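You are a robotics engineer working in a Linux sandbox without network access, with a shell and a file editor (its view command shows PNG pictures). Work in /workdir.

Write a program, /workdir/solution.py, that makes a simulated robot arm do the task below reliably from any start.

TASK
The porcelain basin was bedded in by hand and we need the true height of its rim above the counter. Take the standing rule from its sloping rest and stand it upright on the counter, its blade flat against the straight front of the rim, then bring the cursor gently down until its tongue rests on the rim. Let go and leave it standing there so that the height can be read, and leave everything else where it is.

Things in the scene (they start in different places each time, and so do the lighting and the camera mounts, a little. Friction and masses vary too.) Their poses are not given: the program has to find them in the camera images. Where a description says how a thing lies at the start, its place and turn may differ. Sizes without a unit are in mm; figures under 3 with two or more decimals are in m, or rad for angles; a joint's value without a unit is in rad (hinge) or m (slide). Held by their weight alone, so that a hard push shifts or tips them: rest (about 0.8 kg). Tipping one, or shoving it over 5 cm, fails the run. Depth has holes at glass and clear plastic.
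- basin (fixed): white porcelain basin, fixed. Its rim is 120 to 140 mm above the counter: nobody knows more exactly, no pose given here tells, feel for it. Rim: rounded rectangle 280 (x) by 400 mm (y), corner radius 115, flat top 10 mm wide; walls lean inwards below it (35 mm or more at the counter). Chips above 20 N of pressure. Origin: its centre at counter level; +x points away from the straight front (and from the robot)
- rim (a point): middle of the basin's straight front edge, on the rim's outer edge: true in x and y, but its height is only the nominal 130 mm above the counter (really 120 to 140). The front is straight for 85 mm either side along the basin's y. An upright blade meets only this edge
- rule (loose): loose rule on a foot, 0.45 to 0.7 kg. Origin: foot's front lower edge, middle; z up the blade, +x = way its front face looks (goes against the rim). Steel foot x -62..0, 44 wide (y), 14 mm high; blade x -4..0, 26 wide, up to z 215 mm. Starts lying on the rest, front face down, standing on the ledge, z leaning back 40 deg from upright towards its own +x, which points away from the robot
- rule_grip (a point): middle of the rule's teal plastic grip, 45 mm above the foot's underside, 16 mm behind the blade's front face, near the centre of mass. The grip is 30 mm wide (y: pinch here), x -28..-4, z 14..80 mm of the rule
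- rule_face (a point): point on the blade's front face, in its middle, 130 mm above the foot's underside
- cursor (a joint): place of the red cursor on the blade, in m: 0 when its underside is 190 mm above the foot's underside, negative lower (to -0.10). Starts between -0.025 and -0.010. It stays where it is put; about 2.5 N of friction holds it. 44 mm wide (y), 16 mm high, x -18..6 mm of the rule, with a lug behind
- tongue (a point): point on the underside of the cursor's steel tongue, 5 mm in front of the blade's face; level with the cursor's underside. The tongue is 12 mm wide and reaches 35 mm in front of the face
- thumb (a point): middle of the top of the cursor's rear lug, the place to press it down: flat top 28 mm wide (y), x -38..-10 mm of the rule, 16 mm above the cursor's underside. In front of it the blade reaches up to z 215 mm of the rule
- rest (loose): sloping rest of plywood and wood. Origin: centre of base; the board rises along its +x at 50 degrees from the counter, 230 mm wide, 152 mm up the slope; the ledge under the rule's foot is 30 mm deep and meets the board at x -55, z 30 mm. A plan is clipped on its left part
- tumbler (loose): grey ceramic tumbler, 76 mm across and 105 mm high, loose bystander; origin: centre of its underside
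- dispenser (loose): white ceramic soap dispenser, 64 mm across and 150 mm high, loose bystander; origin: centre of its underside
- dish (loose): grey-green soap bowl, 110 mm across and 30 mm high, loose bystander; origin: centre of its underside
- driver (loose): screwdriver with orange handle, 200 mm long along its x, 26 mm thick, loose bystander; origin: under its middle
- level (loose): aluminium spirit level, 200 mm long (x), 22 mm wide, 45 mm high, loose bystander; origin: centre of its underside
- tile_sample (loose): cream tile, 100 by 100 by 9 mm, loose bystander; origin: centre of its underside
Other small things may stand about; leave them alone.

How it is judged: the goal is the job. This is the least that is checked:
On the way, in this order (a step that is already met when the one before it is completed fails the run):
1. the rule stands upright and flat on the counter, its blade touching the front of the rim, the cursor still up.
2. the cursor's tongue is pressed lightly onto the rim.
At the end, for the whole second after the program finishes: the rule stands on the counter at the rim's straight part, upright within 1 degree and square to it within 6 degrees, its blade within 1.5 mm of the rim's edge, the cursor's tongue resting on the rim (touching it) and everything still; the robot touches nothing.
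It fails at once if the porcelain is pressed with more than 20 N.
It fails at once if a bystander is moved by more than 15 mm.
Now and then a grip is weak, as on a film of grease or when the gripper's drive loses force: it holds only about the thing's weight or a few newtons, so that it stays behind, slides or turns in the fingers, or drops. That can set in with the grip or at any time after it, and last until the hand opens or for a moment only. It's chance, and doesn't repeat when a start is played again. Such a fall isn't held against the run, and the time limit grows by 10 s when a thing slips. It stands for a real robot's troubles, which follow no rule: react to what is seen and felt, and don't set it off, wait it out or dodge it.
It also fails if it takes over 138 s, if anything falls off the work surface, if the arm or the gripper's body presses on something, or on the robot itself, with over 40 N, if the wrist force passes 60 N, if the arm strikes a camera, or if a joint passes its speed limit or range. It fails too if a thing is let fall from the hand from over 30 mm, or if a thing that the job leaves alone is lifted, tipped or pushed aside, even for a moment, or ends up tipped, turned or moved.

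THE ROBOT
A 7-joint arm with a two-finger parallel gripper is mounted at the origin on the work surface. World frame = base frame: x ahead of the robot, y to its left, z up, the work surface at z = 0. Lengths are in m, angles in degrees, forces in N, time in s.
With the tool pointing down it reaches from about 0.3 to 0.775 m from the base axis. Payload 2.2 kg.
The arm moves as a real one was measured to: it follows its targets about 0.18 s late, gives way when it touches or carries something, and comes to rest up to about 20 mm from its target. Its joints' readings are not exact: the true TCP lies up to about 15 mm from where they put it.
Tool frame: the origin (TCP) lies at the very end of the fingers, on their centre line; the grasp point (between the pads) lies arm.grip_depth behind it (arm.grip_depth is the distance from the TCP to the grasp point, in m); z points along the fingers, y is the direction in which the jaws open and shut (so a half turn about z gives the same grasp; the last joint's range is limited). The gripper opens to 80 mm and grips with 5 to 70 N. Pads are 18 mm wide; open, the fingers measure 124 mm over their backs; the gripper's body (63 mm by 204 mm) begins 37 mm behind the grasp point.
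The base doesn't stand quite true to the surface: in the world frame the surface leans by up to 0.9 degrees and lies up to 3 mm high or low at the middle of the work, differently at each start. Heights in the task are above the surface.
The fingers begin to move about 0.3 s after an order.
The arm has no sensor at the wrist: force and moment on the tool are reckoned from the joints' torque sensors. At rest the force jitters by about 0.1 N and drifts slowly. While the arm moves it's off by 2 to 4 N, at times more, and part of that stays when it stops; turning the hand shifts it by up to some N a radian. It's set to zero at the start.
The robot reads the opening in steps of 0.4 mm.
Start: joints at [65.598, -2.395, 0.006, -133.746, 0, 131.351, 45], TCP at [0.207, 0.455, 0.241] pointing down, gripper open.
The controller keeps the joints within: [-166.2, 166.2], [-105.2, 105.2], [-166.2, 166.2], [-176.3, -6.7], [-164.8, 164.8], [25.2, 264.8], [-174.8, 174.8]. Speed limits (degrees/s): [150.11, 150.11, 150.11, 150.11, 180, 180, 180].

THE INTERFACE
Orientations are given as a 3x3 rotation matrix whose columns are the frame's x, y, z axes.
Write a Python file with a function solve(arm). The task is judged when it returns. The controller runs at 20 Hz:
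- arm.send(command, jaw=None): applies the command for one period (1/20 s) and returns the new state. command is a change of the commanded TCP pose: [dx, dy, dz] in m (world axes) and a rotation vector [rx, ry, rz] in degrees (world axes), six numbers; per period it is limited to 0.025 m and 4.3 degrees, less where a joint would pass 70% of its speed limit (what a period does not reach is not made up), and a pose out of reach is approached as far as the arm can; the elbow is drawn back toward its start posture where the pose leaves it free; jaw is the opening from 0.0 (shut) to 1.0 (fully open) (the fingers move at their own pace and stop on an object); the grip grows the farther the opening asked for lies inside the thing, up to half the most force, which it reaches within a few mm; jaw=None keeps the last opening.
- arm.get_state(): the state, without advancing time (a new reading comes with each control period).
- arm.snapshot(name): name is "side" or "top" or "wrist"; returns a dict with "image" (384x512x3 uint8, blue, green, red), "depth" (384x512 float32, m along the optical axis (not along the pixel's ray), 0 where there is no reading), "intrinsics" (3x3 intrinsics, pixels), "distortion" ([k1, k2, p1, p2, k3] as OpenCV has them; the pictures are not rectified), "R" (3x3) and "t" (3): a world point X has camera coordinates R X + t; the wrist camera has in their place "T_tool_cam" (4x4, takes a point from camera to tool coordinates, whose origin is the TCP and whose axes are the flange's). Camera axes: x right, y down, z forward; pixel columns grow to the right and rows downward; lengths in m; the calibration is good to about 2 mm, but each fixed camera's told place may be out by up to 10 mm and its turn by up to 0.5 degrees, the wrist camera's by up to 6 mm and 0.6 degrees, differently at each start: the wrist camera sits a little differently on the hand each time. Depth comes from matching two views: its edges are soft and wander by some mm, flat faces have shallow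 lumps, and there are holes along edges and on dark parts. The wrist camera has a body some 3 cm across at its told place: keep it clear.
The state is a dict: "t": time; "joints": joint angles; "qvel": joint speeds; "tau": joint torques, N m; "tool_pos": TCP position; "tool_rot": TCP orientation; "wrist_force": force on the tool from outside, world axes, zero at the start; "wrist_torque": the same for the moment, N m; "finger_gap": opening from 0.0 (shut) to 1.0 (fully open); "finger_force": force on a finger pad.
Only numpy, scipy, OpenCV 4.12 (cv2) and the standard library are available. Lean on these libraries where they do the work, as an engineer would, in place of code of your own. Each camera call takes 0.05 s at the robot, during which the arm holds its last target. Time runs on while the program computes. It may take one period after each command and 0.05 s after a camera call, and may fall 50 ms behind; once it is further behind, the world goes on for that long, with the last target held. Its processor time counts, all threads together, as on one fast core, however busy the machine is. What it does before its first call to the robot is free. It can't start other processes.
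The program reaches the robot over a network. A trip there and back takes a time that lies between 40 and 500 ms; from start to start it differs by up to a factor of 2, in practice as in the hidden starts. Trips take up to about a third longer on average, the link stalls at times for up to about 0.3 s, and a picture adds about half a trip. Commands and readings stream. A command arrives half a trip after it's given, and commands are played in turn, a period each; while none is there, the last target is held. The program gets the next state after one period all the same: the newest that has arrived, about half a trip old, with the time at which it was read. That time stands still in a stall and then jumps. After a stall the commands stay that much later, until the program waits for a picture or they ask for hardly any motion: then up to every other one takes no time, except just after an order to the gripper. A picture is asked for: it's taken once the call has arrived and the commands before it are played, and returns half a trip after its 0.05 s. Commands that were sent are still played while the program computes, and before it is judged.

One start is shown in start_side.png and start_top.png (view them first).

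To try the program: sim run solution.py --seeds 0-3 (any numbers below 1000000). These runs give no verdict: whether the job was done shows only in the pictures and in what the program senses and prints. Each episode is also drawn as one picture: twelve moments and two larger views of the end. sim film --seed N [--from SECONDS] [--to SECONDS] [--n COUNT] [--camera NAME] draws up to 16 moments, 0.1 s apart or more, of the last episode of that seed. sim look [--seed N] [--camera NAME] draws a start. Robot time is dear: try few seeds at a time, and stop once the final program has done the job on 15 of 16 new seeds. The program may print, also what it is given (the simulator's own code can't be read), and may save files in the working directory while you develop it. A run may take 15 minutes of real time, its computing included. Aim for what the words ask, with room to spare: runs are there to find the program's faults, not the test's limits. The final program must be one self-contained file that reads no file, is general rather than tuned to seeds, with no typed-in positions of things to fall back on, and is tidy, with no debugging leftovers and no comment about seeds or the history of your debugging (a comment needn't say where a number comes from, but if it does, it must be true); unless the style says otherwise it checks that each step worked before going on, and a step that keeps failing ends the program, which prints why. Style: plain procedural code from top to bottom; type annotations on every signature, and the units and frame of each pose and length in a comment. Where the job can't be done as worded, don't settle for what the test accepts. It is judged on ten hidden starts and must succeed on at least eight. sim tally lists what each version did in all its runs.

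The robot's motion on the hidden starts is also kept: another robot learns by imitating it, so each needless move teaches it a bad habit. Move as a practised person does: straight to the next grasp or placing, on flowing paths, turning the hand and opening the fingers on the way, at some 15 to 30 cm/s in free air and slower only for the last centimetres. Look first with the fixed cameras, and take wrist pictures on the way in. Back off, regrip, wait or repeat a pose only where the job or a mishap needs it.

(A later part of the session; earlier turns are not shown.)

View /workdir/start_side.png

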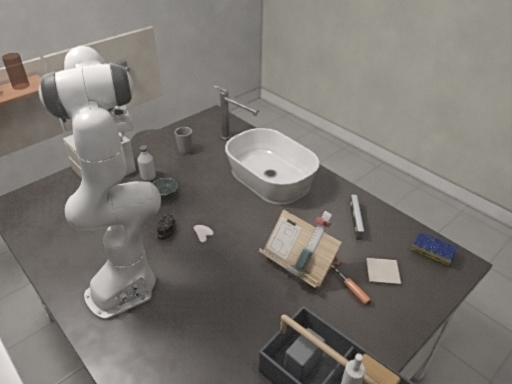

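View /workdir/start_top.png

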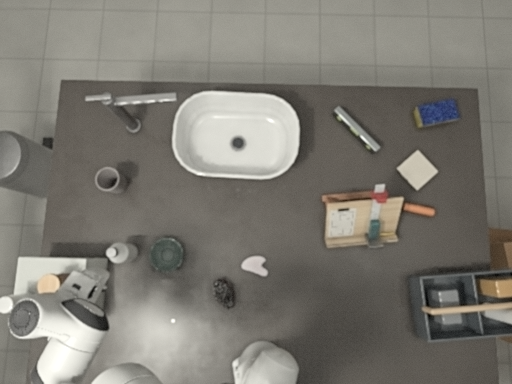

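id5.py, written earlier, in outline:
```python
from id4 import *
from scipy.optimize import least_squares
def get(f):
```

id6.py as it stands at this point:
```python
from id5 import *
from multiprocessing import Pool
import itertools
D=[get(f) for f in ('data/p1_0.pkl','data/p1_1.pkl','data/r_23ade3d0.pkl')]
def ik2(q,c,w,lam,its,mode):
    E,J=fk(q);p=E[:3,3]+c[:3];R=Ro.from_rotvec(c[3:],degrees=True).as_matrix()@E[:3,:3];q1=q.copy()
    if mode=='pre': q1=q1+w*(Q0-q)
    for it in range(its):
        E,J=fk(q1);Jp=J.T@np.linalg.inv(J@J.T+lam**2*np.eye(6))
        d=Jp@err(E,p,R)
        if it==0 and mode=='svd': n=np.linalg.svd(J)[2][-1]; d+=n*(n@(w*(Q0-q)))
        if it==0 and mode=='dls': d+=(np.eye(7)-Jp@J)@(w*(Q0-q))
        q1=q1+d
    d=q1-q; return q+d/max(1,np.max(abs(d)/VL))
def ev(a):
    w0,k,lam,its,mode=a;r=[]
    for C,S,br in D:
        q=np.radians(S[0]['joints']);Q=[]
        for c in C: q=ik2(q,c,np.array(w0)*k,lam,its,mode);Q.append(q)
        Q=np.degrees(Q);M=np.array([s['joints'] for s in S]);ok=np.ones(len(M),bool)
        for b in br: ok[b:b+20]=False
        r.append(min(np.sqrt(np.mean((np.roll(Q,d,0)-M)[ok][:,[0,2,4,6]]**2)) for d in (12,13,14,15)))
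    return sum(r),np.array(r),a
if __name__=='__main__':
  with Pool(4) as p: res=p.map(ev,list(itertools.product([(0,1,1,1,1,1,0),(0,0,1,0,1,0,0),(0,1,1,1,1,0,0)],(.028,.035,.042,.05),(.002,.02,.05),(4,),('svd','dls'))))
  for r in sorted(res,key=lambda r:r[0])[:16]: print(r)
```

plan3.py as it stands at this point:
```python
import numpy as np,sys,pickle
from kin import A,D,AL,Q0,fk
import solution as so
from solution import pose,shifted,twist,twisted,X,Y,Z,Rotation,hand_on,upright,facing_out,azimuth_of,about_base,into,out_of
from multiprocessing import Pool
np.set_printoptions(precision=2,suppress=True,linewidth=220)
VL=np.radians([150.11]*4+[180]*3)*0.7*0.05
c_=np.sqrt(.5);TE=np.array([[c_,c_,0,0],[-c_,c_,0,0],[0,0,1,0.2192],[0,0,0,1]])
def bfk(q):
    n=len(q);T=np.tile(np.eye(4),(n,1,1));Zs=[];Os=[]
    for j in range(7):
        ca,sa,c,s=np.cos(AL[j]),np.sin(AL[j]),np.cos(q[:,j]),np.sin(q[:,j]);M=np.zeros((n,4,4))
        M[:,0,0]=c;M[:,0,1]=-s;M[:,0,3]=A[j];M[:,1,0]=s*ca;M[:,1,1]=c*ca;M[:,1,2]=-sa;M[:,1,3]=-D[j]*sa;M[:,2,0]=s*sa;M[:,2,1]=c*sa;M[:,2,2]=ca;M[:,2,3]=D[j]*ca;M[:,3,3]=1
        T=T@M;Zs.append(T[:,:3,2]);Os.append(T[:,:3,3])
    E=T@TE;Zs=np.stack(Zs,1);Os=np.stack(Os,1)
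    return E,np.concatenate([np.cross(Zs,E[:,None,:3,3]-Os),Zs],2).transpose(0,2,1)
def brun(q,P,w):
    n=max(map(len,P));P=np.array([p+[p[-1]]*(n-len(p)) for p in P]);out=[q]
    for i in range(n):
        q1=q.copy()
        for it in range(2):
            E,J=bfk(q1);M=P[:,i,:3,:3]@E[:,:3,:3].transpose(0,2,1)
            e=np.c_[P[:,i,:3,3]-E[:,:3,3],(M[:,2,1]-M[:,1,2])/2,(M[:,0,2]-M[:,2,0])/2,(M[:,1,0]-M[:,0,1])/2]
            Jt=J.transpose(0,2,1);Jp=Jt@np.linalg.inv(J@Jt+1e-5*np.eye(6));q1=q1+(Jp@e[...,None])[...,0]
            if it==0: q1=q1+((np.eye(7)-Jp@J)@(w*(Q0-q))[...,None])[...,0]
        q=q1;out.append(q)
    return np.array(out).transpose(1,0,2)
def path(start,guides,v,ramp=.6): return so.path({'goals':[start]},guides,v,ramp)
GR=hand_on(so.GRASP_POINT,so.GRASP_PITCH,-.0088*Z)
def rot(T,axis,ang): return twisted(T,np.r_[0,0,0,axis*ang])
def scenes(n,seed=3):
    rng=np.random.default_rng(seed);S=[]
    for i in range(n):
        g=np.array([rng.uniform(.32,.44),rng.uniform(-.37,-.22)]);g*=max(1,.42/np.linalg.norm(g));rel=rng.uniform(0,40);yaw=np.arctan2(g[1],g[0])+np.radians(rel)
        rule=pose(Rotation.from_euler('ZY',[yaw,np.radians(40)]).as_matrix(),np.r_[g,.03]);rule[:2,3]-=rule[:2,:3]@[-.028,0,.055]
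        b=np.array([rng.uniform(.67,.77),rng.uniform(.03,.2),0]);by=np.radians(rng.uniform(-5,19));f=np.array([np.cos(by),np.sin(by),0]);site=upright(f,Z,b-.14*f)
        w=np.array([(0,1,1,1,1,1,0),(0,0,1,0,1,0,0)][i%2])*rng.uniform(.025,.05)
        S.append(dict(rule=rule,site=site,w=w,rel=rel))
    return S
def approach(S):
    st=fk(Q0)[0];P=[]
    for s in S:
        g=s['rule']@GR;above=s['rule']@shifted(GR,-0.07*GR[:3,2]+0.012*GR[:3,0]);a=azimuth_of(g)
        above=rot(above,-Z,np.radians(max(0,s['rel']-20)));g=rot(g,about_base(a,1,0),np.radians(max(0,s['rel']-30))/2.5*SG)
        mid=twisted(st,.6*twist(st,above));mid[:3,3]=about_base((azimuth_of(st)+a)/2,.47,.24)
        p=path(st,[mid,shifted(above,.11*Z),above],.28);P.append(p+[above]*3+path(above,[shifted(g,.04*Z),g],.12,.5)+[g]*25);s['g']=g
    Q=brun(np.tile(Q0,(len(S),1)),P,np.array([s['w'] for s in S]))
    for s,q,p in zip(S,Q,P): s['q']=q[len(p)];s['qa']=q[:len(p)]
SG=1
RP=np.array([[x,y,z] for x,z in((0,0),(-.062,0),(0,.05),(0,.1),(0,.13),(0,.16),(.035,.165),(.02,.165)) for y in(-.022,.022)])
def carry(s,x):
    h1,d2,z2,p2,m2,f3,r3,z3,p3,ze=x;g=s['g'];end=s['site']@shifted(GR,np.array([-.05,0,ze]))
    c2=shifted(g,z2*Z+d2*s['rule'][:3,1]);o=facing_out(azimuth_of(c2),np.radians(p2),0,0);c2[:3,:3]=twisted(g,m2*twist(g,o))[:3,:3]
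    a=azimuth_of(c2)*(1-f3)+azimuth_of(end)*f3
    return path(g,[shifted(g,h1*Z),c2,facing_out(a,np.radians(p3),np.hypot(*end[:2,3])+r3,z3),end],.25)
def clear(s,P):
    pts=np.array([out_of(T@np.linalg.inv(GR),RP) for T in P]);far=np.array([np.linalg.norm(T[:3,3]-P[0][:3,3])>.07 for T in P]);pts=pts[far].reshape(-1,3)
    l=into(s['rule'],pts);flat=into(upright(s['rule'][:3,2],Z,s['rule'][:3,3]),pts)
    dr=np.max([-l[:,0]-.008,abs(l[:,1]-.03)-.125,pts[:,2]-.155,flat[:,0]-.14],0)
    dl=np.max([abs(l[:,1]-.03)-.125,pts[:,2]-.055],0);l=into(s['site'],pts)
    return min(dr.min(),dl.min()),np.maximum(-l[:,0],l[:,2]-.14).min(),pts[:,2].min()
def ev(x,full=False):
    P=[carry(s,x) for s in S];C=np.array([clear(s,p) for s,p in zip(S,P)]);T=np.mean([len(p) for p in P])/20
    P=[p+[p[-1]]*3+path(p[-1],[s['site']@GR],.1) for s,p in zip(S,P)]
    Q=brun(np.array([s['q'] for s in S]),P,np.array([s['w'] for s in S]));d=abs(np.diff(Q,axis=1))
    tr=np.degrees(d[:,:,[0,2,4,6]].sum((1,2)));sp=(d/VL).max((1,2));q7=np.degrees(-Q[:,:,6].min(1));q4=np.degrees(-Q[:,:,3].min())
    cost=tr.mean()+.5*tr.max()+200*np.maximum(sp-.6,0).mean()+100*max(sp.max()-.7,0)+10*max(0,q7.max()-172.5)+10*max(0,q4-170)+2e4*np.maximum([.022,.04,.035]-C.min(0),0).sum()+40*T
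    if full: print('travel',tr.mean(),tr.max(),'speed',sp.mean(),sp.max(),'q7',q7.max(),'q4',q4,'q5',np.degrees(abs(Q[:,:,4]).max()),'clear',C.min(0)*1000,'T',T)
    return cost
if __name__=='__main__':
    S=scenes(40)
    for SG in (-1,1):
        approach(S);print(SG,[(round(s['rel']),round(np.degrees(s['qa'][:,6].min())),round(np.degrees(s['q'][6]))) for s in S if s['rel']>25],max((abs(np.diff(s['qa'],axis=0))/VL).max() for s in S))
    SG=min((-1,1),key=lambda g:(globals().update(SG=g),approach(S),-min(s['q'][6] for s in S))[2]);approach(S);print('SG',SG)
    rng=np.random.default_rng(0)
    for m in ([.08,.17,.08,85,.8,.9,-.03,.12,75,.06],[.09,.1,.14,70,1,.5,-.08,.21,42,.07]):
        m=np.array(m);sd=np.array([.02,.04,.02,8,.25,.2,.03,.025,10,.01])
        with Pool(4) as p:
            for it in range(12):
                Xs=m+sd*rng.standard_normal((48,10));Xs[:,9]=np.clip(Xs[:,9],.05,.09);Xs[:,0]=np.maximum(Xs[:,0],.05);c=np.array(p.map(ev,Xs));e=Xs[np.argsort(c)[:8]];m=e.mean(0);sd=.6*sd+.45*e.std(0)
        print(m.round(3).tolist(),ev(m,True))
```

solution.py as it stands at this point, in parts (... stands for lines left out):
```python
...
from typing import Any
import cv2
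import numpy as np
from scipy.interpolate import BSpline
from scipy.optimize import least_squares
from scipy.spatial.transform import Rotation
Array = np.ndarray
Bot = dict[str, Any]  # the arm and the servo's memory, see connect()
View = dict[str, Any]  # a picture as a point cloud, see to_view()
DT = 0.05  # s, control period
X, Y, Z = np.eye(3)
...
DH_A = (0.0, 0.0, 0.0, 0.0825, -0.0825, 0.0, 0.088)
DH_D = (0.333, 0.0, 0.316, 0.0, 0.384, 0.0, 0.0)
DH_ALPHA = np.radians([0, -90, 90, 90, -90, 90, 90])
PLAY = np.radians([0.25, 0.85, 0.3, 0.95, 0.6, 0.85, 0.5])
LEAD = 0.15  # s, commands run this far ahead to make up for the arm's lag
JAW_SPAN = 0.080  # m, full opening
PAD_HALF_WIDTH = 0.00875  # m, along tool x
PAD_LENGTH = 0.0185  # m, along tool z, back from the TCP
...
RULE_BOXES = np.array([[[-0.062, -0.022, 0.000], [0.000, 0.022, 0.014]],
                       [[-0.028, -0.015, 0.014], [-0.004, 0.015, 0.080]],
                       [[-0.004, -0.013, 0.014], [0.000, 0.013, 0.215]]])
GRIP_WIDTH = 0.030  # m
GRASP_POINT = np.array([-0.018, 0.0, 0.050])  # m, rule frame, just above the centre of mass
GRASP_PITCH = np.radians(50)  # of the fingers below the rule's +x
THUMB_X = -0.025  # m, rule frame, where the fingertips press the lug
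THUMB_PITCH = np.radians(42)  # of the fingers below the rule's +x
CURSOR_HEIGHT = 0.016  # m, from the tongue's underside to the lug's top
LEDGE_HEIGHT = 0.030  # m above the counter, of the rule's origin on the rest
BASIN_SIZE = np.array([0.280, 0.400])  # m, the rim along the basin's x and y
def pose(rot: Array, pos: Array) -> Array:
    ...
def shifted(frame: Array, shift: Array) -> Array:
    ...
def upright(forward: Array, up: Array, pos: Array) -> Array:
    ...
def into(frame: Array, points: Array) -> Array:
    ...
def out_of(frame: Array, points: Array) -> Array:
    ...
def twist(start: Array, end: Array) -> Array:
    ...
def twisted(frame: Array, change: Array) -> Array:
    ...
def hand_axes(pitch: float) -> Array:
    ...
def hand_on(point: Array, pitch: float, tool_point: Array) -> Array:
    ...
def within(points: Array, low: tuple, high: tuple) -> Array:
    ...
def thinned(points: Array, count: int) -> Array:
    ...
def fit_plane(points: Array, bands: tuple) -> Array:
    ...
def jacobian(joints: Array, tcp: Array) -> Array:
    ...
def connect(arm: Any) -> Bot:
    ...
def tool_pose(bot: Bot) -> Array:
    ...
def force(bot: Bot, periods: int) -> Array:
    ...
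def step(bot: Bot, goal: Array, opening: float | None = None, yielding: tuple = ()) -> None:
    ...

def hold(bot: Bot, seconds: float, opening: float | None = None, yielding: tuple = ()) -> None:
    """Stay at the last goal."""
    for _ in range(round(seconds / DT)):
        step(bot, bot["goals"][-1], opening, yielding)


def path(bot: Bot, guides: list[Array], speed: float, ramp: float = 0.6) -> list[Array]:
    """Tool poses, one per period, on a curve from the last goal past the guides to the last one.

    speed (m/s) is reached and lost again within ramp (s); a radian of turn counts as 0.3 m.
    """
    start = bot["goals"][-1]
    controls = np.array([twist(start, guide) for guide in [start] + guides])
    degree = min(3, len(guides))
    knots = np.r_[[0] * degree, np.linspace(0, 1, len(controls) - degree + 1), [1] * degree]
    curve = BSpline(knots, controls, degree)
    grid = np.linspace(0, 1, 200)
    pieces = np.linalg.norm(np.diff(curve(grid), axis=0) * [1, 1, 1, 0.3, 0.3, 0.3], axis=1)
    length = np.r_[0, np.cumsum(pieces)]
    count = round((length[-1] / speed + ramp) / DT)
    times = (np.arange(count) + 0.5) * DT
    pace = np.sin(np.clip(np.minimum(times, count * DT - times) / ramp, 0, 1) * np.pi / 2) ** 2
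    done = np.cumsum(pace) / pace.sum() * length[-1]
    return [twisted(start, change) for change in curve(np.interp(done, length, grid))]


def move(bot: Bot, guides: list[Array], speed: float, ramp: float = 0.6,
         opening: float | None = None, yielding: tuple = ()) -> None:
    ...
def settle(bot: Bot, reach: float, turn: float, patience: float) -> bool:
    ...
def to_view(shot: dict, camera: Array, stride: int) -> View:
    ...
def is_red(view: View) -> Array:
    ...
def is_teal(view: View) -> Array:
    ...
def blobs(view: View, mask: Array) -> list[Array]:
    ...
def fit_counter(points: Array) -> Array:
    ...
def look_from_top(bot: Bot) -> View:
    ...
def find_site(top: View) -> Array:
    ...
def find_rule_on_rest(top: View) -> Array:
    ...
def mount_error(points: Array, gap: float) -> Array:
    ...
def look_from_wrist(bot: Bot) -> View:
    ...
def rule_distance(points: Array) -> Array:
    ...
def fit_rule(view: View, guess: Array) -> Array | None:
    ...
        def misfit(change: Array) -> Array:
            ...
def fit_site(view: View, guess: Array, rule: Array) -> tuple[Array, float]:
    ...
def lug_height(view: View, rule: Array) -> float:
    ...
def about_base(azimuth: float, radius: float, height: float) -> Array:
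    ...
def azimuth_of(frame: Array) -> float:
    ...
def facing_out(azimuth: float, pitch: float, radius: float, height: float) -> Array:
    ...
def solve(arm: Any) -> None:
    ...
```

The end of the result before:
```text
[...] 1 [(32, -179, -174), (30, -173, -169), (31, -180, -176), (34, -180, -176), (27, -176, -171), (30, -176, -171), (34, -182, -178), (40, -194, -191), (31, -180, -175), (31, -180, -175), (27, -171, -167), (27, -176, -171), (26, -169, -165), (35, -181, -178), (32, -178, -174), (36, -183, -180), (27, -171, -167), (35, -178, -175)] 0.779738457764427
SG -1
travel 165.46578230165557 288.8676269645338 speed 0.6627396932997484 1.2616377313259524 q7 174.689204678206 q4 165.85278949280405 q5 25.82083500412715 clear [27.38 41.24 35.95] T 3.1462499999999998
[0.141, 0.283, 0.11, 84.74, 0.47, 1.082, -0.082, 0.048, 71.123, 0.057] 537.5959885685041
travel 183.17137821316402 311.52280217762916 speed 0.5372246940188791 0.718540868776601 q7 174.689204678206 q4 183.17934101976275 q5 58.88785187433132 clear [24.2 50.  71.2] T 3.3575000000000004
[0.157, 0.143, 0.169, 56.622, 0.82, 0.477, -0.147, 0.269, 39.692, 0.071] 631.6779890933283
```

```bash
cd /workdir; cat > id7.py <<'E'
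from id5 import *
C,S,br=get('data/r_3fd1fd83.pkl');M=np.array([s['joints'] for s in S]);LIM=np.radians(-174.8)
def ik3(q,c,w,mode,its):
    E,J=fk(q);p=E[:3,3]+c[:3];R=Ro.from_rotvec(c[3:],degrees=True).as_matrix()@E[:3,:3];q1=q.copy()
    for it in range(its):
        E,J=fk(q1);Jp=J.T@np.linalg.inv(J@J.T+1e-4*np.eye(6));e=err(E,p,R);d=Jp@e
        if it==0: d+=(np.eye(7)-Jp@J)@(w*(Q0-q))
        if mode=='act' and q1[6]+d[6]<LIM:
            d7=LIM-q1[6];K=J[:,:6];d=np.r_[K.T@np.linalg.solve(K@K.T+1e-4*np.eye(6),e-J[:,6]*d7),d7]
        q1=q1+d;q1[6]=max(q1[6],LIM)
    d=q1-q; return q+d/max(1,np.max(abs(d)/VL))
for mode,its in(('act',5),('clip',5),('clip',30),('clip',100)):
    q=np.radians(M[0]);Q=[]
    for c in C[:260]: q=ik3(q,c,np.array([0,0,1,0,1,0,0])*.042,mode,its);Q.append(q)
    print(mode,its)
    for i,j in((70,83),(87,90),(100,114),(160,170),(200,213),(215,228),(234,237)): print('  ',np.degrees(Q[i]).round(),M[j].round(),((fk(Q[i])[0][:3,3]-S[j]['tool_pos'])*1e3).round())
E
python3 id7.py
```

```text
act 5
   [  11.00    0.00  -44.00 -136.00    0.00  138.00 -162.00] [  15.00   -4.00  -48.00 -139.00   -3.00  136.00 -157.00] [ 10.00 -21.00  -4.00]
   [ -26.00    9.00  -11.00 -135.00    1.00  143.00 -172.00] [ -23.00   10.00  -14.00 -134.00    3.00  142.00 -173.00] [-0.00 -4.00  6.00]
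   [ -29.00   19.00   -7.00 -130.00    3.00  153.00 -173.00] [ -27.00   17.00   -9.00 -132.00    3.00  152.00 -173.00] [ 8.00 -9.00 -5.00]
   [ -38.00   27.00   -0.00 -127.00   -2.00  153.00 -175.00] [ -38.00   24.00   -1.00 -127.00   -2.00  153.00 -173.00] [-15.00   4.00 -26.00]
   [ -14.00  -11.00   -5.00 -163.00   39.00  179.00 -174.00] [ -22.00   -7.00    3.00 -160.00   34.00  175.00 -169.00] [-5.00  2.00 17.00]
   [  63.00   -8.00  -73.00 -164.00   11.00  199.00 -150.00] [  54.00  -10.00  -61.00 -166.00   23.00  196.00 -160.00] [23.00 -2.00  9.00]
   [ 115.00  -11.00 -114.00 -156.00   26.00  197.00 -164.00] [ 116.00   -9.00 -115.00 -158.00   22.00  196.00 -158.00] [13.00 -6.00  9.00]
clip 5
   [  11.00    0.00  -44.00 -136.00    0.00  138.00 -162.00] [  15.00   -4.00  -48.00 -139.00   -3.00  136.00 -157.00] [ 10.00 -21.00  -4.00]
   [ -15.00   15.00  -24.00 -131.00   10.00  144.00 -171.00] [ -23.00   10.00  -14.00 -134.00    3.00  142.00 -173.00] [ -0.00 -29.00 -14.00]
   [ -22.00   24.00  -15.00 -126.00   12.00  153.00 -173.00] [ -27.00   17.00   -9.00 -132.00    3.00  152.00 -173.00] [  8.00 -34.00 -25.00]
   [ -37.00   32.00   -3.00 -123.00    3.00  153.00 -171.00] [ -38.00   24.00   -1.00 -127.00   -2.00  153.00 -173.00] [-15.00 -21.00 -46.00]
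   [ -20.00   -4.00    1.00 -156.00   62.00  177.00 -175.00] [ -22.00   -7.00    3.00 -160.00   34.00  175.00 -169.00] [ -5.00 -28.00  -3.00]
   [ -11.00    4.00    5.00 -141.00  135.00  178.00 -175.00] [  54.00  -10.00  -61.00 -166.00   23.00  196.00 -160.00] [ 28.00 -19.00 -16.00]
   [   7.00   13.00   -1.00 -132.00  122.00  178.00 -159.00] [ 116.00   -9.00 -115.00 -158.00   22.00  196.00 -158.00] [ 38.00   6.00 -24.00]
clip 30
   [  11.00    0.00  -44.00 -136.00    0.00  138.00 -162.00] [  15.00   -4.00  -48.00 -139.00   -3.00  136.00 -157.00] [ 10.00 -21.00  -4.00]
   [ -24.00   12.00  -14.00 -133.00    4.00  144.00 -172.00] [ -23.00   10.00  -14.00 -134.00    3.00  142.00 -173.00] [ -0.00 -20.00  -7.00]
   [ -28.00   22.00   -9.00 -128.00    6.00  154.00 -173.00] [ -27.00   17.00   -9.00 -132.00    3.00  152.00 -173.00] [  8.00 -25.00 -18.00]
   [ -38.00   30.00   -2.00 -125.00    1.00  153.00 -174.00] [ -38.00   24.00   -1.00 -127.00   -2.00  153.00 -173.00] [-15.00 -12.00 -39.00]
   [ -13.00   -6.00  -10.00 -159.00   40.00  177.00 -175.00] [ -22.00   -7.00    3.00 -160.00   34.00  175.00 -169.00] [ -5.00 -27.00   3.00]
   [  66.00  -10.00  -79.00 -160.00   28.00  193.00 -165.00] [  54.00  -10.00  -61.00 -166.00   23.00  196.00 -160.00] [ 15.00 -53.00   1.00]
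   [ 121.00  -10.00 -124.00 -153.00   27.00  191.00 -163.00] [ 116.00   -9.00 -115.00 -158.00   22.00  196.00 -158.00] [ 14.00 -44.00  -4.00]
clip 100
   [  11.00    0.00  -44.00 -136.00    0.00  138.00 -162.00] [  15.00   -4.00  -48.00 -139.00   -3.00  136.00 -157.00] [ 10.00 -21.00  -4.00]
   [ -26.00   10.00  -12.00 -134.00    2.00  143.00 -172.00] [ -23.00   10.00  -14.00 -134.00    3.00  142.00 -173.00] [-0.00 -8.00  2.00]
   [ -29.00   20.00   -7.00 -129.00    3.00  153.00 -173.00] [ -27.00   17.00   -9.00 -132.00    3.00  152.00 -173.00] [  8.00 -13.00  -8.00]
   [ -38.00   28.00   -1.00 -126.00   -1.00  153.00 -175.00] [ -38.00   24.00   -1.00 -127.00   -2.00  153.00 -173.00] [-15.00   0.00 -29.00]
   [ -13.00  -10.00   -6.00 -162.00   40.00  178.00 -174.00] [ -22.00   -7.00    3.00 -160.00   34.00  175.00 -169.00] [-5.00 -5.00 14.00]
   [  64.00   -9.00  -75.00 -163.00   15.00  197.00 -154.00] [  54.00  -10.00  -61.00 -166.00   23.00  196.00 -160.00] [ 21.00 -15.00   7.00]
   [ 118.00  -11.00 -117.00 -155.00   28.00  196.00 -165.00] [ 116.00   -9.00 -115.00 -158.00   22.00  196.00 -158.00] [ 15.00 -13.00   5.00]
```

```bash
cd /workdir; python3 - <<'E'
s=open('plan3.py').read()
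s=s.replace("""        q=q1;out.append(q)""","""            lim=q1[:,6]<LIM
            if lim.any():
                nv=(np.eye(7)-Jp@J)[:,:,6];q1[lim]+=(nv/np.maximum(nv[:,6:],1e-4)*(LIM-q1[:,6:]))[lim]
        q=q1;out.append(q)""").replace("c_=np","LIM=np.radians(-174.8);c_=np").replace("+10*max(0,q7.max()-172.5)","")
s=s.replace("s['rel']-20","s['rel']-LK").replace("max(0,s['rel']-30)","max(0,s['rel']-GK)").replace("SG=1\n","SG=-1;LK=20;GK=30\n")
s=s[:s.index("if __name__")]+'''if __name__=='__main__':
    S=scenes(48)
    for LK,GK in ((20,99),(15,99),(15,30),(20,30),(20,99)):
        approach(S);print(LK,GK,[(round(s['rel']),round(np.degrees(s['q'][6])),round(float((abs(np.diff(s['qa'],axis=0))/VL)[-52:].max()),2)) for s in S if s['rel']>28],max((abs(np.diff(s['qa'],axis=0))/VL).max() for s in S))
    rng=np.random.default_rng(0)
    for m in ([0.12, 0.25, 0.11, 85, 0.5, 1.05, -0.06, 0.07, 71, 0.057],[.08,.2,.08,90,.5,1,0,.09,80,.06]):
        m=np.array(m);sd=np.array([.02,.04,.02,8,.25,.15,.03,.02,8,.01])
        with Pool(4) as p:
            for it in range(20):
                Xs=m+sd*rng.standard_normal((48,10));Xs[:,9]=np.clip(Xs[:,9],.04,.07);Xs[:,0]=np.maximum(Xs[:,0],.05);c=np.array(p.map(ev,Xs));e=Xs[np.argsort(c)[:8]];m=e.mean(0);sd=.65*sd+.45*e.std(0)
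        print(m.round(3).tolist(),ev(m,True))
'''
open('plan3.py','w').write(s)
E
OMP_NUM_THREADS=1 timeout 3000 python3 plan3.py
```

```text
20 99 [(32, -172, 0.54), (30, -169, 0.17), (31, -172, 0.73), (34, -172, 0.44), (30, -171, 0.29), (34, -173, 0.72), (40, -175, 1.03), (31, -172, 0.55), (31, -172, 0.72), (35, -172, 0.33), (32, -172, 0.36), (36, -173, 0.61), (35, -172, 0.14), (40, -175, 0.83), (38, -174, 0.46), (32, -172, 0.7)] 1.0278671096313574
15 99 [(32, -172, 0.36), (30, -169, 0.17), (31, -172, 0.72), (34, -172, 0.26), (30, -171, 0.17), (34, -173, 0.67), (40, -175, 0.95), (31, -172, 0.53), (31, -172, 0.69), (35, -172, 0.21), (32, -172, 0.29), (36, -173, 0.61), (35, -172, 0.15), (40, -175, 0.77), (38, -174, 0.43), (32, -172, 0.68)] 0.9501270321647726
15 30 [(32, -171, 0.18), (30, -169, 0.17), (31, -172, 0.53), (34, -169, 0.15), (30, -171, 0.17), (34, -172, 0.31), (40, -172, 0.46), (31, -172, 0.47), (31, -171, 0.58), (35, -167, 0.18), (32, -171, 0.14), (36, -168, 0.17), (35, -169, 0.13), (40, -172, 0.43), (38, -172, 0.12), (32, -172, 0.52)] 0.7748606027120891
20 30 [(32, -171, 0.24), (30, -169, 0.17), (31, -172, 0.61), (34, -170, 0.16), (30, -171, 0.29), (34, -172, 0.41), (40, -172, 0.48), (31, -172, 0.52), (31, -171, 0.68), (35, -168, 0.18), (32, -171, 0.23), (36, -169, 0.17), (35, -169, 0.13), (40, -172, 0.47), (38, -172, 0.22), (32, -172, 0.59)] 0.779738457764427
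20 99 [(32, -172, 0.54), (30, -169, 0.17), (31, -172, 0.73), (34, -172, 0.44), (30, -171, 0.29), (34, -173, 0.72), (40, -175, 1.03), (31, -172, 0.55), (31, -172, 0.72), (35, -172, 0.33), (32, -172, 0.36), (36, -173, 0.61), (35, -172, 0.14), (40, -175, 0.83), (38, -174, 0.46), (32, -172, 0.7)] 1.0278671096313574
travel 189.73649947379184 355.6807484802405 speed 0.7213219807127178 1.6071972062761402 q7 174.75316878804747 q4 164.22307005032988 q5 28.54585653865236 clear [22.34 40.89 38.45] T 3.5375
[0.234, 0.229, 0.132, 96.776, 0.279, 1.207, -0.071, 0.045, 74.469, 0.062] 635.458640019705
travel 189.75066074806077 361.3093928946651 speed 0.7543303751297815 1.7361271362627186 q7 174.75316878804747 q4 164.23637858628788 q5 31.49991262292736 clear [29.25 40.79 37.63] T 3.4635416666666665
[0.188, 0.246, 0.153, 101.175, 0.497, 1.3, -0.072, 0.042, 73.436, 0.06] 651.1503333151335
```

```bash
cd /workdir; sed -i 's/^def path(bot: Bot, guides: list\[Array\], speed: float, ramp: float = 0.6)/TW=0.3\ndef path(bot: Bot, guides: list[Array], speed: float, ramp: float = 0.6)/; s/\[1, 1, 1, 0.3, 0.3, 0.3\]/[1,1,1,TW,TW,TW]/' solution.py; cat > plan4.py <<'E'
from plan3 import *
import plan3,itertools
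S=plan3.S=scenes(60);plan3.LK=15;plan3.GK=99;approach(S)
def carry(s,x):
    h,d2,m2,r3,z3,p3,z4,p4,tw,rp=x;so.TW=tw;g=s['g'];end=s['site']@shifted(GR,np.array([-.05,0,.055]));a=azimuth_of(end);r=np.hypot(*end[:2,3])
    c2=shifted(g,h*Z+d2*s['rule'][:3,1]);o=facing_out(azimuth_of(c2),np.radians(90),0,0);c2[:3,:3]=twisted(g,m2*twist(g,o))[:3,:3]
    return path(g,[shifted(g,h*Z),c2,facing_out(a,np.radians(p3),r+r3,z3),facing_out(a,np.radians(p4),r+r3/2,z4),end],.25,rp)
def ev(x,show=None):
    P=[carry(s,x) for s in S];C=np.array([clear(s,p) for s,p in zip(S,P)]);T=np.mean([len(p) for p in P])/20
    P=[p+[p[-1]]*3+path(p[-1],[s['site']@GR],.1) for s,p in zip(S,P)]
    Q=brun(np.array([s['q'] for s in S]),P,np.array([s['w'] for s in S]));d=abs(np.diff(Q,axis=1))
    tr=np.degrees(d[:,:,[0,2,4,6]].sum((1,2)));sp=(d/VL).max((1,2))
    if show is not None:
        for k in (np.argmax(tr),np.argsort(tr)[30]): print(np.degrees(Q[k,::5]).round().astype(int))
    return x,np.array([tr.mean(),tr.max(),sp.mean(),sp.max(),(sp>1).mean(),np.degrees(abs(Q[:,:,4]).max()),np.degrees(abs(Q[:,-1,2]).max()),T]),C.min(0)*1e3
if __name__=='__main__':
    with Pool(4) as p: res=p.map(ev,list(itertools.product((.08,.11),(.2,),(0,.6),(-.01,-.04),(.09,.12),(90,80,70),(.085,),(70,60),(.45,),(.6,))))
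    res.sort(key=lambda r:r[1][0]+.3*r[1][1]+100*r[1][2])
    for r in res[:22]+res[-3:]: print(*r)
    ev(res[0][0],1)
E
OMP_NUM_THREADS=1 python3 plan4.py
```

```text
(0.08, 0.2, 0.6, -0.04, 0.09, 70, 0.085, 60, 0.45, 0.6) [155.99 262.9    0.4    0.81   0.    38.77  23.09   3.47] [ 6.95 22.56 44.33]
(0.08, 0.2, 0, -0.04, 0.09, 70, 0.085, 60, 0.45, 0.6) [160.54 258.57   0.4    0.66   0.    40.52  23.26   3.47] [ 6.33 23.37 44.3 ]
(0.08, 0.2, 0.6, -0.01, 0.09, 70, 0.085, 60, 0.45, 0.6) [160.45 270.81   0.42   0.66   0.    35.88  23.41   3.48] [ 5.28 15.4  44.33]
(0.08, 0.2, 0, -0.01, 0.09, 70, 0.085, 60, 0.45, 0.6) [163.94 265.38   0.42   0.61   0.    37.51  23.53   3.49] [ 5.01 15.99 44.32]
(0.11, 0.2, 0.6, -0.04, 0.09, 70, 0.085, 60, 0.45, 0.6) [162.66 269.54   0.43   1.02   0.02  38.39  23.17   3.57] [15.08 29.5  44.81]
(0.08, 0.2, 0.6, -0.04, 0.12, 70, 0.085, 60, 0.45, 0.6) [160.82 273.62   0.47   1.14   0.02  37.49  23.3    3.47] [10.22 31.36 48.91]
(0.11, 0.2, 0, -0.04, 0.09, 70, 0.085, 60, 0.45, 0.6) [167.42 265.87   0.43   0.82   0.    40.24  23.33   3.58] [14.98 29.75 44.8 ]
(0.08, 0.2, 0, -0.04, 0.12, 70, 0.085, 60, 0.45, 0.6) [166.16 267.29   0.47   1.02   0.02  39.25  23.45   3.47] [ 8.9  32.27 48.9 ]
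(0.11, 0.2, 0.6, -0.01, 0.09, 70, 0.085, 60, 0.45, 0.6) [167.86 278.29   0.44   0.8    0.    35.33  23.47   3.58] [11.31 19.88 44.81]
(0.11, 0.2, 0, -0.01, 0.09, 70, 0.085, 60, 0.45, 0.6) [171.24 271.98   0.44   0.67   0.    37.04  23.61   3.59] [10.86 20.62 44.8 ]
(0.08, 0.2, 0.6, -0.01, 0.12, 70, 0.085, 60, 0.45, 0.6) [166.11 282.07   0.48   0.86   0.    34.3   23.6    3.48] [ 6.99 25.41 48.9 ]
(0.08, 0.2, 0, -0.01, 0.12, 70, 0.085, 60, 0.45, 0.6) [169.29 276.79   0.48   0.75   0.    35.93  23.71   3.49] [ 6.36 25.35 48.9 ]
(0.08, 0.2, 0.6, -0.04, 0.09, 70, 0.085, 70, 0.45, 0.6) [165.77 291.71   0.47   0.86   0.    28.57  24.93   3.5 ] [ 6.44 22.48 44.14]
(0.11, 0.2, 0.6, -0.04, 0.12, 70, 0.085, 60, 0.45, 0.6) [167.18 280.67   0.51   1.28   0.02  37.01  23.37   3.57] [17.63 34.77 48.99]
(0.08, 0.2, 0, -0.04, 0.09, 70, 0.085, 70, 0.45, 0.6) [168.67 288.96   0.48   0.87   0.    29.9   25.43   3.52] [ 7.68 23.42 44.13]
(0.08, 0.2, 0.6, -0.01, 0.09, 70, 0.085, 70, 0.45, 0.6) [168.72 297.59   0.46   0.87   0.    26.68  25.7    3.52] [ 5.09 15.06 44.16]
(0.08, 0.2, 0.6, -0.01, 0.09, 80, 0.085, 60, 0.45, 0.6) [172.89 292.54   0.44   0.74   0.    29.62  23.94   3.59] [ 5.4  12.13 44.21]
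(0.08, 0.2, 0.6, -0.04, 0.09, 80, 0.085, 60, 0.45, 0.6) [172.63 292.09   0.45   0.88   0.    31.23  23.75   3.57] [ 8.22 19.91 44.2 ]
(0.11, 0.2, 0, -0.04, 0.12, 70, 0.085, 60, 0.45, 0.6) [173.39 272.57   0.51   1.21   0.02  38.88  23.52   3.58] [17.02 33.37 48.99]
(0.08, 0.2, 0, -0.01, 0.09, 70, 0.085, 70, 0.45, 0.6) [171.15 293.58   0.47   0.86   0.    27.35  26.15   3.54] [ 3.67 15.56 44.14]
(0.08, 0.2, 0, -0.01, 0.09, 80, 0.085, 60, 0.45, 0.6) [175.41 289.7    0.44   0.71   0.    30.47  24.11   3.6 ] [ 5.14 12.01 44.19]
(0.08, 0.2, 0, -0.04, 0.09, 80, 0.085, 60, 0.45, 0.6) [175.37 288.46   0.45   0.87   0.    32.27  23.81   3.58] [ 7.97 20.35 44.19]
(0.11, 0.2, 0.6, -0.04, 0.12, 90, 0.085, 70, 0.45, 0.6) [191.45 356.49   0.52   1.05   0.02  23.93  29.63   3.85] [22.14 29.62 48.27]
(0.11, 0.2, 0, -0.04, 0.12, 80, 0.085, 70, 0.45, 0.6) [193.28 345.79   0.54   1.04   0.02  22.62  28.02   3.72] [19.68 33.12 48.32]
(0.11, 0.2, 0, -0.04, 0.12, 90, 0.085, 70, 0.45, 0.6) [194.82 358.23   0.52   1.05   0.02  23.86  29.35   3.86] [20.07 29.32 48.26]
[[ -37   26   -2 -123    2  149 -174]
 [ -37   25   -2 -123    2  149 -173]
 [ -36   19   -2 -126    1  145 -171]
 [ -33   12   -1 -132    1  145 -164]
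 [ -29    8    2 -138    1  147 -158]
 [ -25    5    4 -144    2  151 -153]
 [ -21    3    7 -148    4  156 -149]
 [ -17    3   10 -151    5  162 -147]
 [ -13    4   12 -153    6  167 -145]
 [  -8    7   13 -154    4  174 -141]
 [   0   10   10 -154   -1  181 -136]
 [  11   14    3 -153   -2  189 -134]
 [  23   19   -3 -152    5  198 -135]
 [  33   22   -8 -151   16  205 -135]
 [  41   25  -12 -149   27  208 -134]
 [  48   27  -15 -146   37  209 -133]
 [  50   28  -17 -146   39  209 -133]
 [  50   28  -17 -146   38  209 -132]
 [  50   29  -18 -145   37  209 -131]
 [  48   32  -17 -143   34  210 -129]
 [  45   36  -16 -139   31  210 -127]
 [  44   39  -16 -136   29  210 -125]
 [  44   40  -16 -136   28  210 -125]
 [  44   40  -17 -136   27  210 -124]]
[[ -30   19   -7 -137    6  156 -163]
 [ -31   17   -7 -137    5  155 -163]
 [ -30   11   -6 -139    3  150 -159]
 [ -27    5   -4 -143    1  148 -153]
 [ -23    2    0 -146    1  150 -147]
 [ -20    1    3 -150    2  155 -142]
 [ -16    2    6 -153    2  163 -139]
 [ -13    5    7 -155    2  173 -137]
 [  -6    9    4 -157   -2  185 -134]
 [   0   14    1 -158   -2  198 -134]
 [  -3   18    2 -158   -7  208 -135]
 [  -8   22    4 -157  -14  215 -136]
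 [ -11   23    5 -156  -17  218 -137]
 [ -11   23    6 -156  -17  218 -138]
 [ -12   23    6 -156  -17  218 -138]
 [ -12   26    7 -153  -15  219 -139]
 [ -11   31    7 -150  -14  219 -140]
 [ -10   35    7 -146  -12  219 -141]
 [ -10   36    8 -144  -12  219 -142]
 [ -10   37    8 -144  -11  219 -142]
 [ -11   37    8 -144  -11  219 -142]
 [ -11   37    8 -144  -11  219 -143]
 [ -11   37    9 -144  -11  219 -143]
 [ -11   37    9 -144  -11  219 -143]]
```

```bash
cd /workdir; cat > id8.py <<'E'
from id6 import *
KQ=np.array([40,30,50,25,35,25,10.]);KQD=np.array([4,6,5,5,3,2,1.])
def prep2(C,S,br,hi,k):
    q=np.radians(S[0]['joints']);Q=[]
    for c in C: q=ik2(q,c,np.array([0,0,1,0,1,0,0])*k,.01,3,'dls');Q.append(q)
    E=[fk(q)[0] for q in Q];T=np.array([s['t'] for s in S]);out=[]
    for a,b in zip(br,br[1:]+[len(C)]):
        b=min(b,hi)
        if b-a<15: continue
        t0=np.percentile(T[a:b]-.05*np.arange(b-a),85)
        for i in range(a+2,b):
            if T[i]==T[i-1]: continue
            q=np.radians(S[i]['joints']);v=np.radians(S[i]['qvel']);Em,J=fk(q);kk=(T[i]-t0)/.05+a
            if np.linalg.norm(J[:3]@v)>.05 or abs(v).max()>.3: continue
            W=[]
            for d in range(6,18):
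                x=np.clip(kk-d,max(a-1,0),b-1.001);j=int(x);W.append(err(Em,E[j][:3,3],E[j][:3,:3])*(1-x+j)+(x-j)*err(Em,E[j+1][:3,3],E[j+1][:3,:3]))
            out.append((np.array(W),J,v,np.linalg.pinv(J)))
    return out
for nm,(C,S,br),hi in (('p0',D[0],500),('r23',D[2],165)):
    R=prep2(C,S,br,hi,.042)
    for d in (9,10,11,12,13):
      for kx,kr in ((0,0),(100,3),(200,7),(400,15),(750,15)):
        o=[]
        for j in (1,3,5):
            rows=[r for r in R if abs(r[2][j])>np.radians(.4)]
            KX=np.array([kx]*3+[kr]*3)
            y=np.array([KQ[j]*(r[3]@r[0][d-6])[j]+(r[1].T@(KX*r[0][d-6]))[j] for r in rows]);kd=np.mean([KQ[j]+(r[1][:,j]**2)@KX for r in rows])
            A=np.array([[np.sign(r[2][j]),1,r[2][j],(r[1].T@(KX*(r[1]@r[2])))[j]] for r in rows]);c=np.linalg.lstsq(A,y,rcond=None)[0]
            o.append('%s res %.2f'%(c,np.std(A@c-y)/c[0]))
        print(nm,d,kx,*o)
E
python3 id8.py
```

```text
p0 9 0 [ 0.52 -0.16 10.08  0.00] res 0.83 [0.55 0.09 5.69 0.00] res 0.45 [ 0.48 -0.04  6.46  0.00] res 0.42
p0 9 100 [ 0.61 -0.36  5.01  0.61] res 0.89 [ 0.75  0.31  2.54 -0.24] res 0.16 [ 0.49 -0.01  5.58  0.03] res 0.27
p0 9 200 [ 0.83 -0.64  3.95  0.41] res 0.83 [ 0.88  0.41  4.64 -0.01] res 0.10 [0.52 0.04 5.24 0.08] res 0.15
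p0 9 400 [ 1.27 -1.20  1.88  0.31] res 0.79 [1.12 0.61 8.91 0.11] res 0.14 [0.57 0.15 4.57 0.11] res 0.26
p0 9 750 [ 2.07 -2.06 -1.76  0.28] res 0.75 [ 1.46  0.88 15.97  0.20] res 0.26 [0.53 0.28 2.40 0.14] res 0.79
p0 10 0 [ 0.45 -0.09  8.32  0.00] res 0.69 [0.49 0.14 4.94 0.00] res 0.36 [0.45 0.01 4.26 0.00] res 0.29
p0 10 100 [ 0.60 -0.32  5.31  0.35] res 0.66 [ 0.67  0.31  3.60 -0.11] res 0.14 [ 0.46  0.04  3.25 -0.05] res 0.14
p0 10 200 [ 0.82 -0.59  4.43  0.25] res 0.62 [0.80 0.41 5.75 0.04] res 0.09 [0.49 0.08 3.00 0.02] res 0.07
p0 10 400 [ 1.26 -1.15  2.73  0.19] res 0.60 [ 1.05  0.61 10.10  0.12] res 0.14 [0.55 0.18 2.46 0.06] res 0.26
p0 10 750 [ 2.05 -1.97 -0.21  0.18] res 0.58 [ 1.43  0.85 16.98  0.17] res 0.23 [0.54 0.27 0.90 0.10] res 0.68
p0 11 0 [ 0.39 -0.04  6.77  0.00] res 0.56 [0.44 0.18 4.26 0.00] res 0.27 [0.42 0.06 2.42 0.00] res 0.18
p0 11 100 [ 0.60 -0.29  5.64  0.12] res 0.47 [ 0.60  0.31  4.51 -0.01] res 0.11 [ 0.43  0.08  1.40 -0.10] res 0.05
p0 11 200 [ 0.82 -0.57  4.95  0.10] res 0.45 [0.73 0.41 6.73 0.07] res 0.09 [ 0.47  0.12  1.18 -0.01] res 0.10
p0 11 400 [ 1.27 -1.12  3.64  0.08] res 0.44 [ 0.98  0.61 11.21  0.12] res 0.15 [0.53 0.21 0.68 0.03] res 0.28
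p0 11 750 [ 2.06 -1.93  1.38  0.09] res 0.43 [ 1.38  0.84 18.07  0.15] res 0.21 [ 0.55  0.27 -0.49  0.07] res 0.58
p0 12 0 [ 0.35 -0.00  5.41  0.00] res 0.49 [0.40 0.21 3.63 0.00] res 0.19 [0.39 0.10 0.95 0.00] res 0.13
p0 12 100 [ 0.62 -0.29  5.94 -0.08] res 0.33 [0.53 0.31 5.26 0.08] res 0.10 [ 0.41  0.12  0.03 -0.11] res 0.11
p0 12 200 [ 0.85 -0.57  5.42 -0.03] res 0.32 [0.66 0.41 7.59 0.10] res 0.11 [ 0.45  0.16 -0.21 -0.04] res 0.17
p0 12 400 [ 1.31 -1.13  4.48 -0.01] res 0.33 [ 0.90  0.62 12.28  0.11] res 0.17 [ 0.52  0.23 -0.75  0.00] res 0.30
p0 12 750 [ 2.10 -1.93  2.80  0.01] res 0.32 [ 1.31  0.84 19.32  0.13] res 0.21 [ 0.56  0.27 -1.72  0.04] res 0.50
p0 13 0 [0.33 0.02 4.14 0.00] res 0.48 [0.37 0.23 2.92 0.00] res 0.17 [ 0.38  0.12 -0.24  0.00] res 0.13
p0 13 100 [ 0.64 -0.29  5.88 -0.24] res 0.25 [0.48 0.31 5.68 0.13] res 0.12 [ 0.40  0.15 -0.96 -0.10] res 0.16
p0 13 200 [ 0.87 -0.58  5.48 -0.14] res 0.24 [0.59 0.42 8.22 0.12] res 0.14 [ 0.44  0.18 -1.25 -0.05] res 0.21
p0 13 400 [ 1.35 -1.15  4.77 -0.09] res 0.26 [ 0.82  0.62 13.28  0.11] res 0.20 [ 0.52  0.26 -1.87 -0.03] res 0.31
p0 13 750 [ 2.15 -1.98  3.41 -0.06] res 0.26 [ 1.22  0.85 20.92  0.11] res 0.23 [ 0.57  0.27 -2.82  0.00] res 0.45
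r23 9 0 [0.18 0.23 2.45 0.00] res 0.00 [ 0.41 -0.13  1.25  0.00] res 0.61 [0.43 0.44 1.69 0.00] res 0.34
r23 9 100 [-0.04  0.11  0.05  0.46] res -0.00 [  0.47  -0.21 -13.54   0.53] res 0.81 [ 0.54  0.38  6.30 -0.07] res 0.29
r23 9 200 [-0.12  0.10  0.02  0.31] res -0.00 [  0.58  -0.27 -24.24   0.48] res 1.08 [0.63 0.33 7.70 0.09] res 0.40
r23 9 400 [-0.28  0.07  0.02  0.24] res -0.00 [  0.79  -0.40 -45.65   0.45] res 1.45 [ 0.82  0.21 10.38  0.17] res 0.58
r23 9 750 [-0.62  0.15  0.04  0.22] res -0.00 [  1.22  -0.76 -81.28   0.44] res 1.65 [ 0.97 -0.01 14.08  0.22] res 0.82
r23 10 0 [0.23 0.27 2.45 0.00] res 0.00 [ 0.36 -0.12 -0.28  0.00] res 0.51 [0.44 0.43 0.60 0.00] res 0.31
r23 10 100 [-0.00  0.15  0.05  0.46] res -0.00 [ 0.54 -0.25 -9.55  0.33] res 0.63 [ 0.56  0.37  4.25 -0.11] res 0.25
r23 10 200 [-0.09  0.13  0.02  0.31] res -0.00 [  0.73  -0.37 -17.27   0.31] res 0.76 [0.66 0.30 4.52 0.06] res 0.31
r23 10 400 [-0.27  0.08  0.02  0.24] res -0.00 [  1.12  -0.62 -32.71   0.30] res 0.91 [0.86 0.17 4.93 0.15] res 0.43
r23 10 750 [-0.64  0.13  0.04  0.22] res -0.00 [  1.77  -1.13 -58.70   0.30] res 1.00 [ 1.03 -0.09  5.57  0.19] res 0.60
r23 11 0 [0.28 0.33 2.45 0.00] res 0.00 [ 0.28 -0.09 -0.68  0.00] res 0.63 [ 0.43  0.44 -0.07  0.00] res 0.31
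r23 11 100 [0.03 0.18 0.04 0.46] res 0.00 [ 0.50 -0.24 -2.75  0.13] res 0.73 [ 0.55  0.37  2.57 -0.13] res 0.26
r23 11 200 [-0.08  0.14  0.02  0.31] res -0.00 [ 0.72 -0.38 -5.85  0.14] res 0.82 [0.66 0.30 1.94 0.04] res 0.30
r23 11 400 [-0.31  0.05  0.02  0.24] res -0.00 [  1.16  -0.67 -12.03   0.14] res 0.92 [0.87 0.16 0.57 0.11] res 0.38
r23 11 750 [-0.72  0.05  0.05  0.22] res -0.00 [  1.82  -1.23 -22.72   0.15] res 0.99 [ 1.06 -0.10 -1.37  0.16] res 0.50
r23 12 0 [0.33 0.37 2.45 0.00] res 0.00 [ 0.21 -0.05 -0.90  0.00] res 0.86 [ 0.39  0.44 -0.28  0.00] res 0.33
r23 12 100 [0.07 0.22 0.04 0.46] res 0.00 [ 0.42 -0.18  2.49 -0.02] res 0.86 [ 0.50  0.38  1.08 -0.09] res 0.28
r23 12 200 [-0.04  0.18  0.01  0.31] res -0.00 [ 0.62 -0.32  3.13  0.01] res 0.94 [ 0.60  0.32 -0.23  0.04] res 0.30
r23 12 400 [-0.27  0.08  0.02  0.24] res -0.00 [ 1.01 -0.58  4.43  0.03] res 1.01 [ 0.80  0.20 -2.94  0.10] res 0.35
r23 12 750 [-0.69  0.08  0.04  0.22] res -0.00 [ 1.56 -1.11  6.18  0.04] res 1.10 [ 0.99 -0.06 -6.70  0.13] res 0.42
r23 13 0 [0.34 0.39 2.45 0.00] res 0.00 [ 0.17 -0.03 -1.00  0.00] res 0.98 [ 0.34  0.46 -0.53  0.00] res 0.38
r23 13 100 [0.08 0.23 0.04 0.46] res 0.00 [ 0.37 -0.14  6.20 -0.13] res 0.87 [ 0.43  0.40 -0.85  0.00] res 0.34
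r23 13 200 [-0.04  0.18  0.01  0.31] res -0.00 [ 0.53 -0.25  9.50 -0.08] res 0.96 [ 0.51  0.35 -2.81  0.08] res 0.35
r23 13 400 [-0.28  0.07  0.02  0.24] res -0.00 [ 0.87 -0.48 16.16 -0.05] res 1.04 [ 0.69  0.24 -6.78  0.12] res 0.38
r23 13 750 [-0.72  0.05  0.05  0.22] res -0.00 [ 1.32 -0.94 27.08 -0.04] res 1.16 [  0.85   0.01 -11.93   0.14] res 0.44
```

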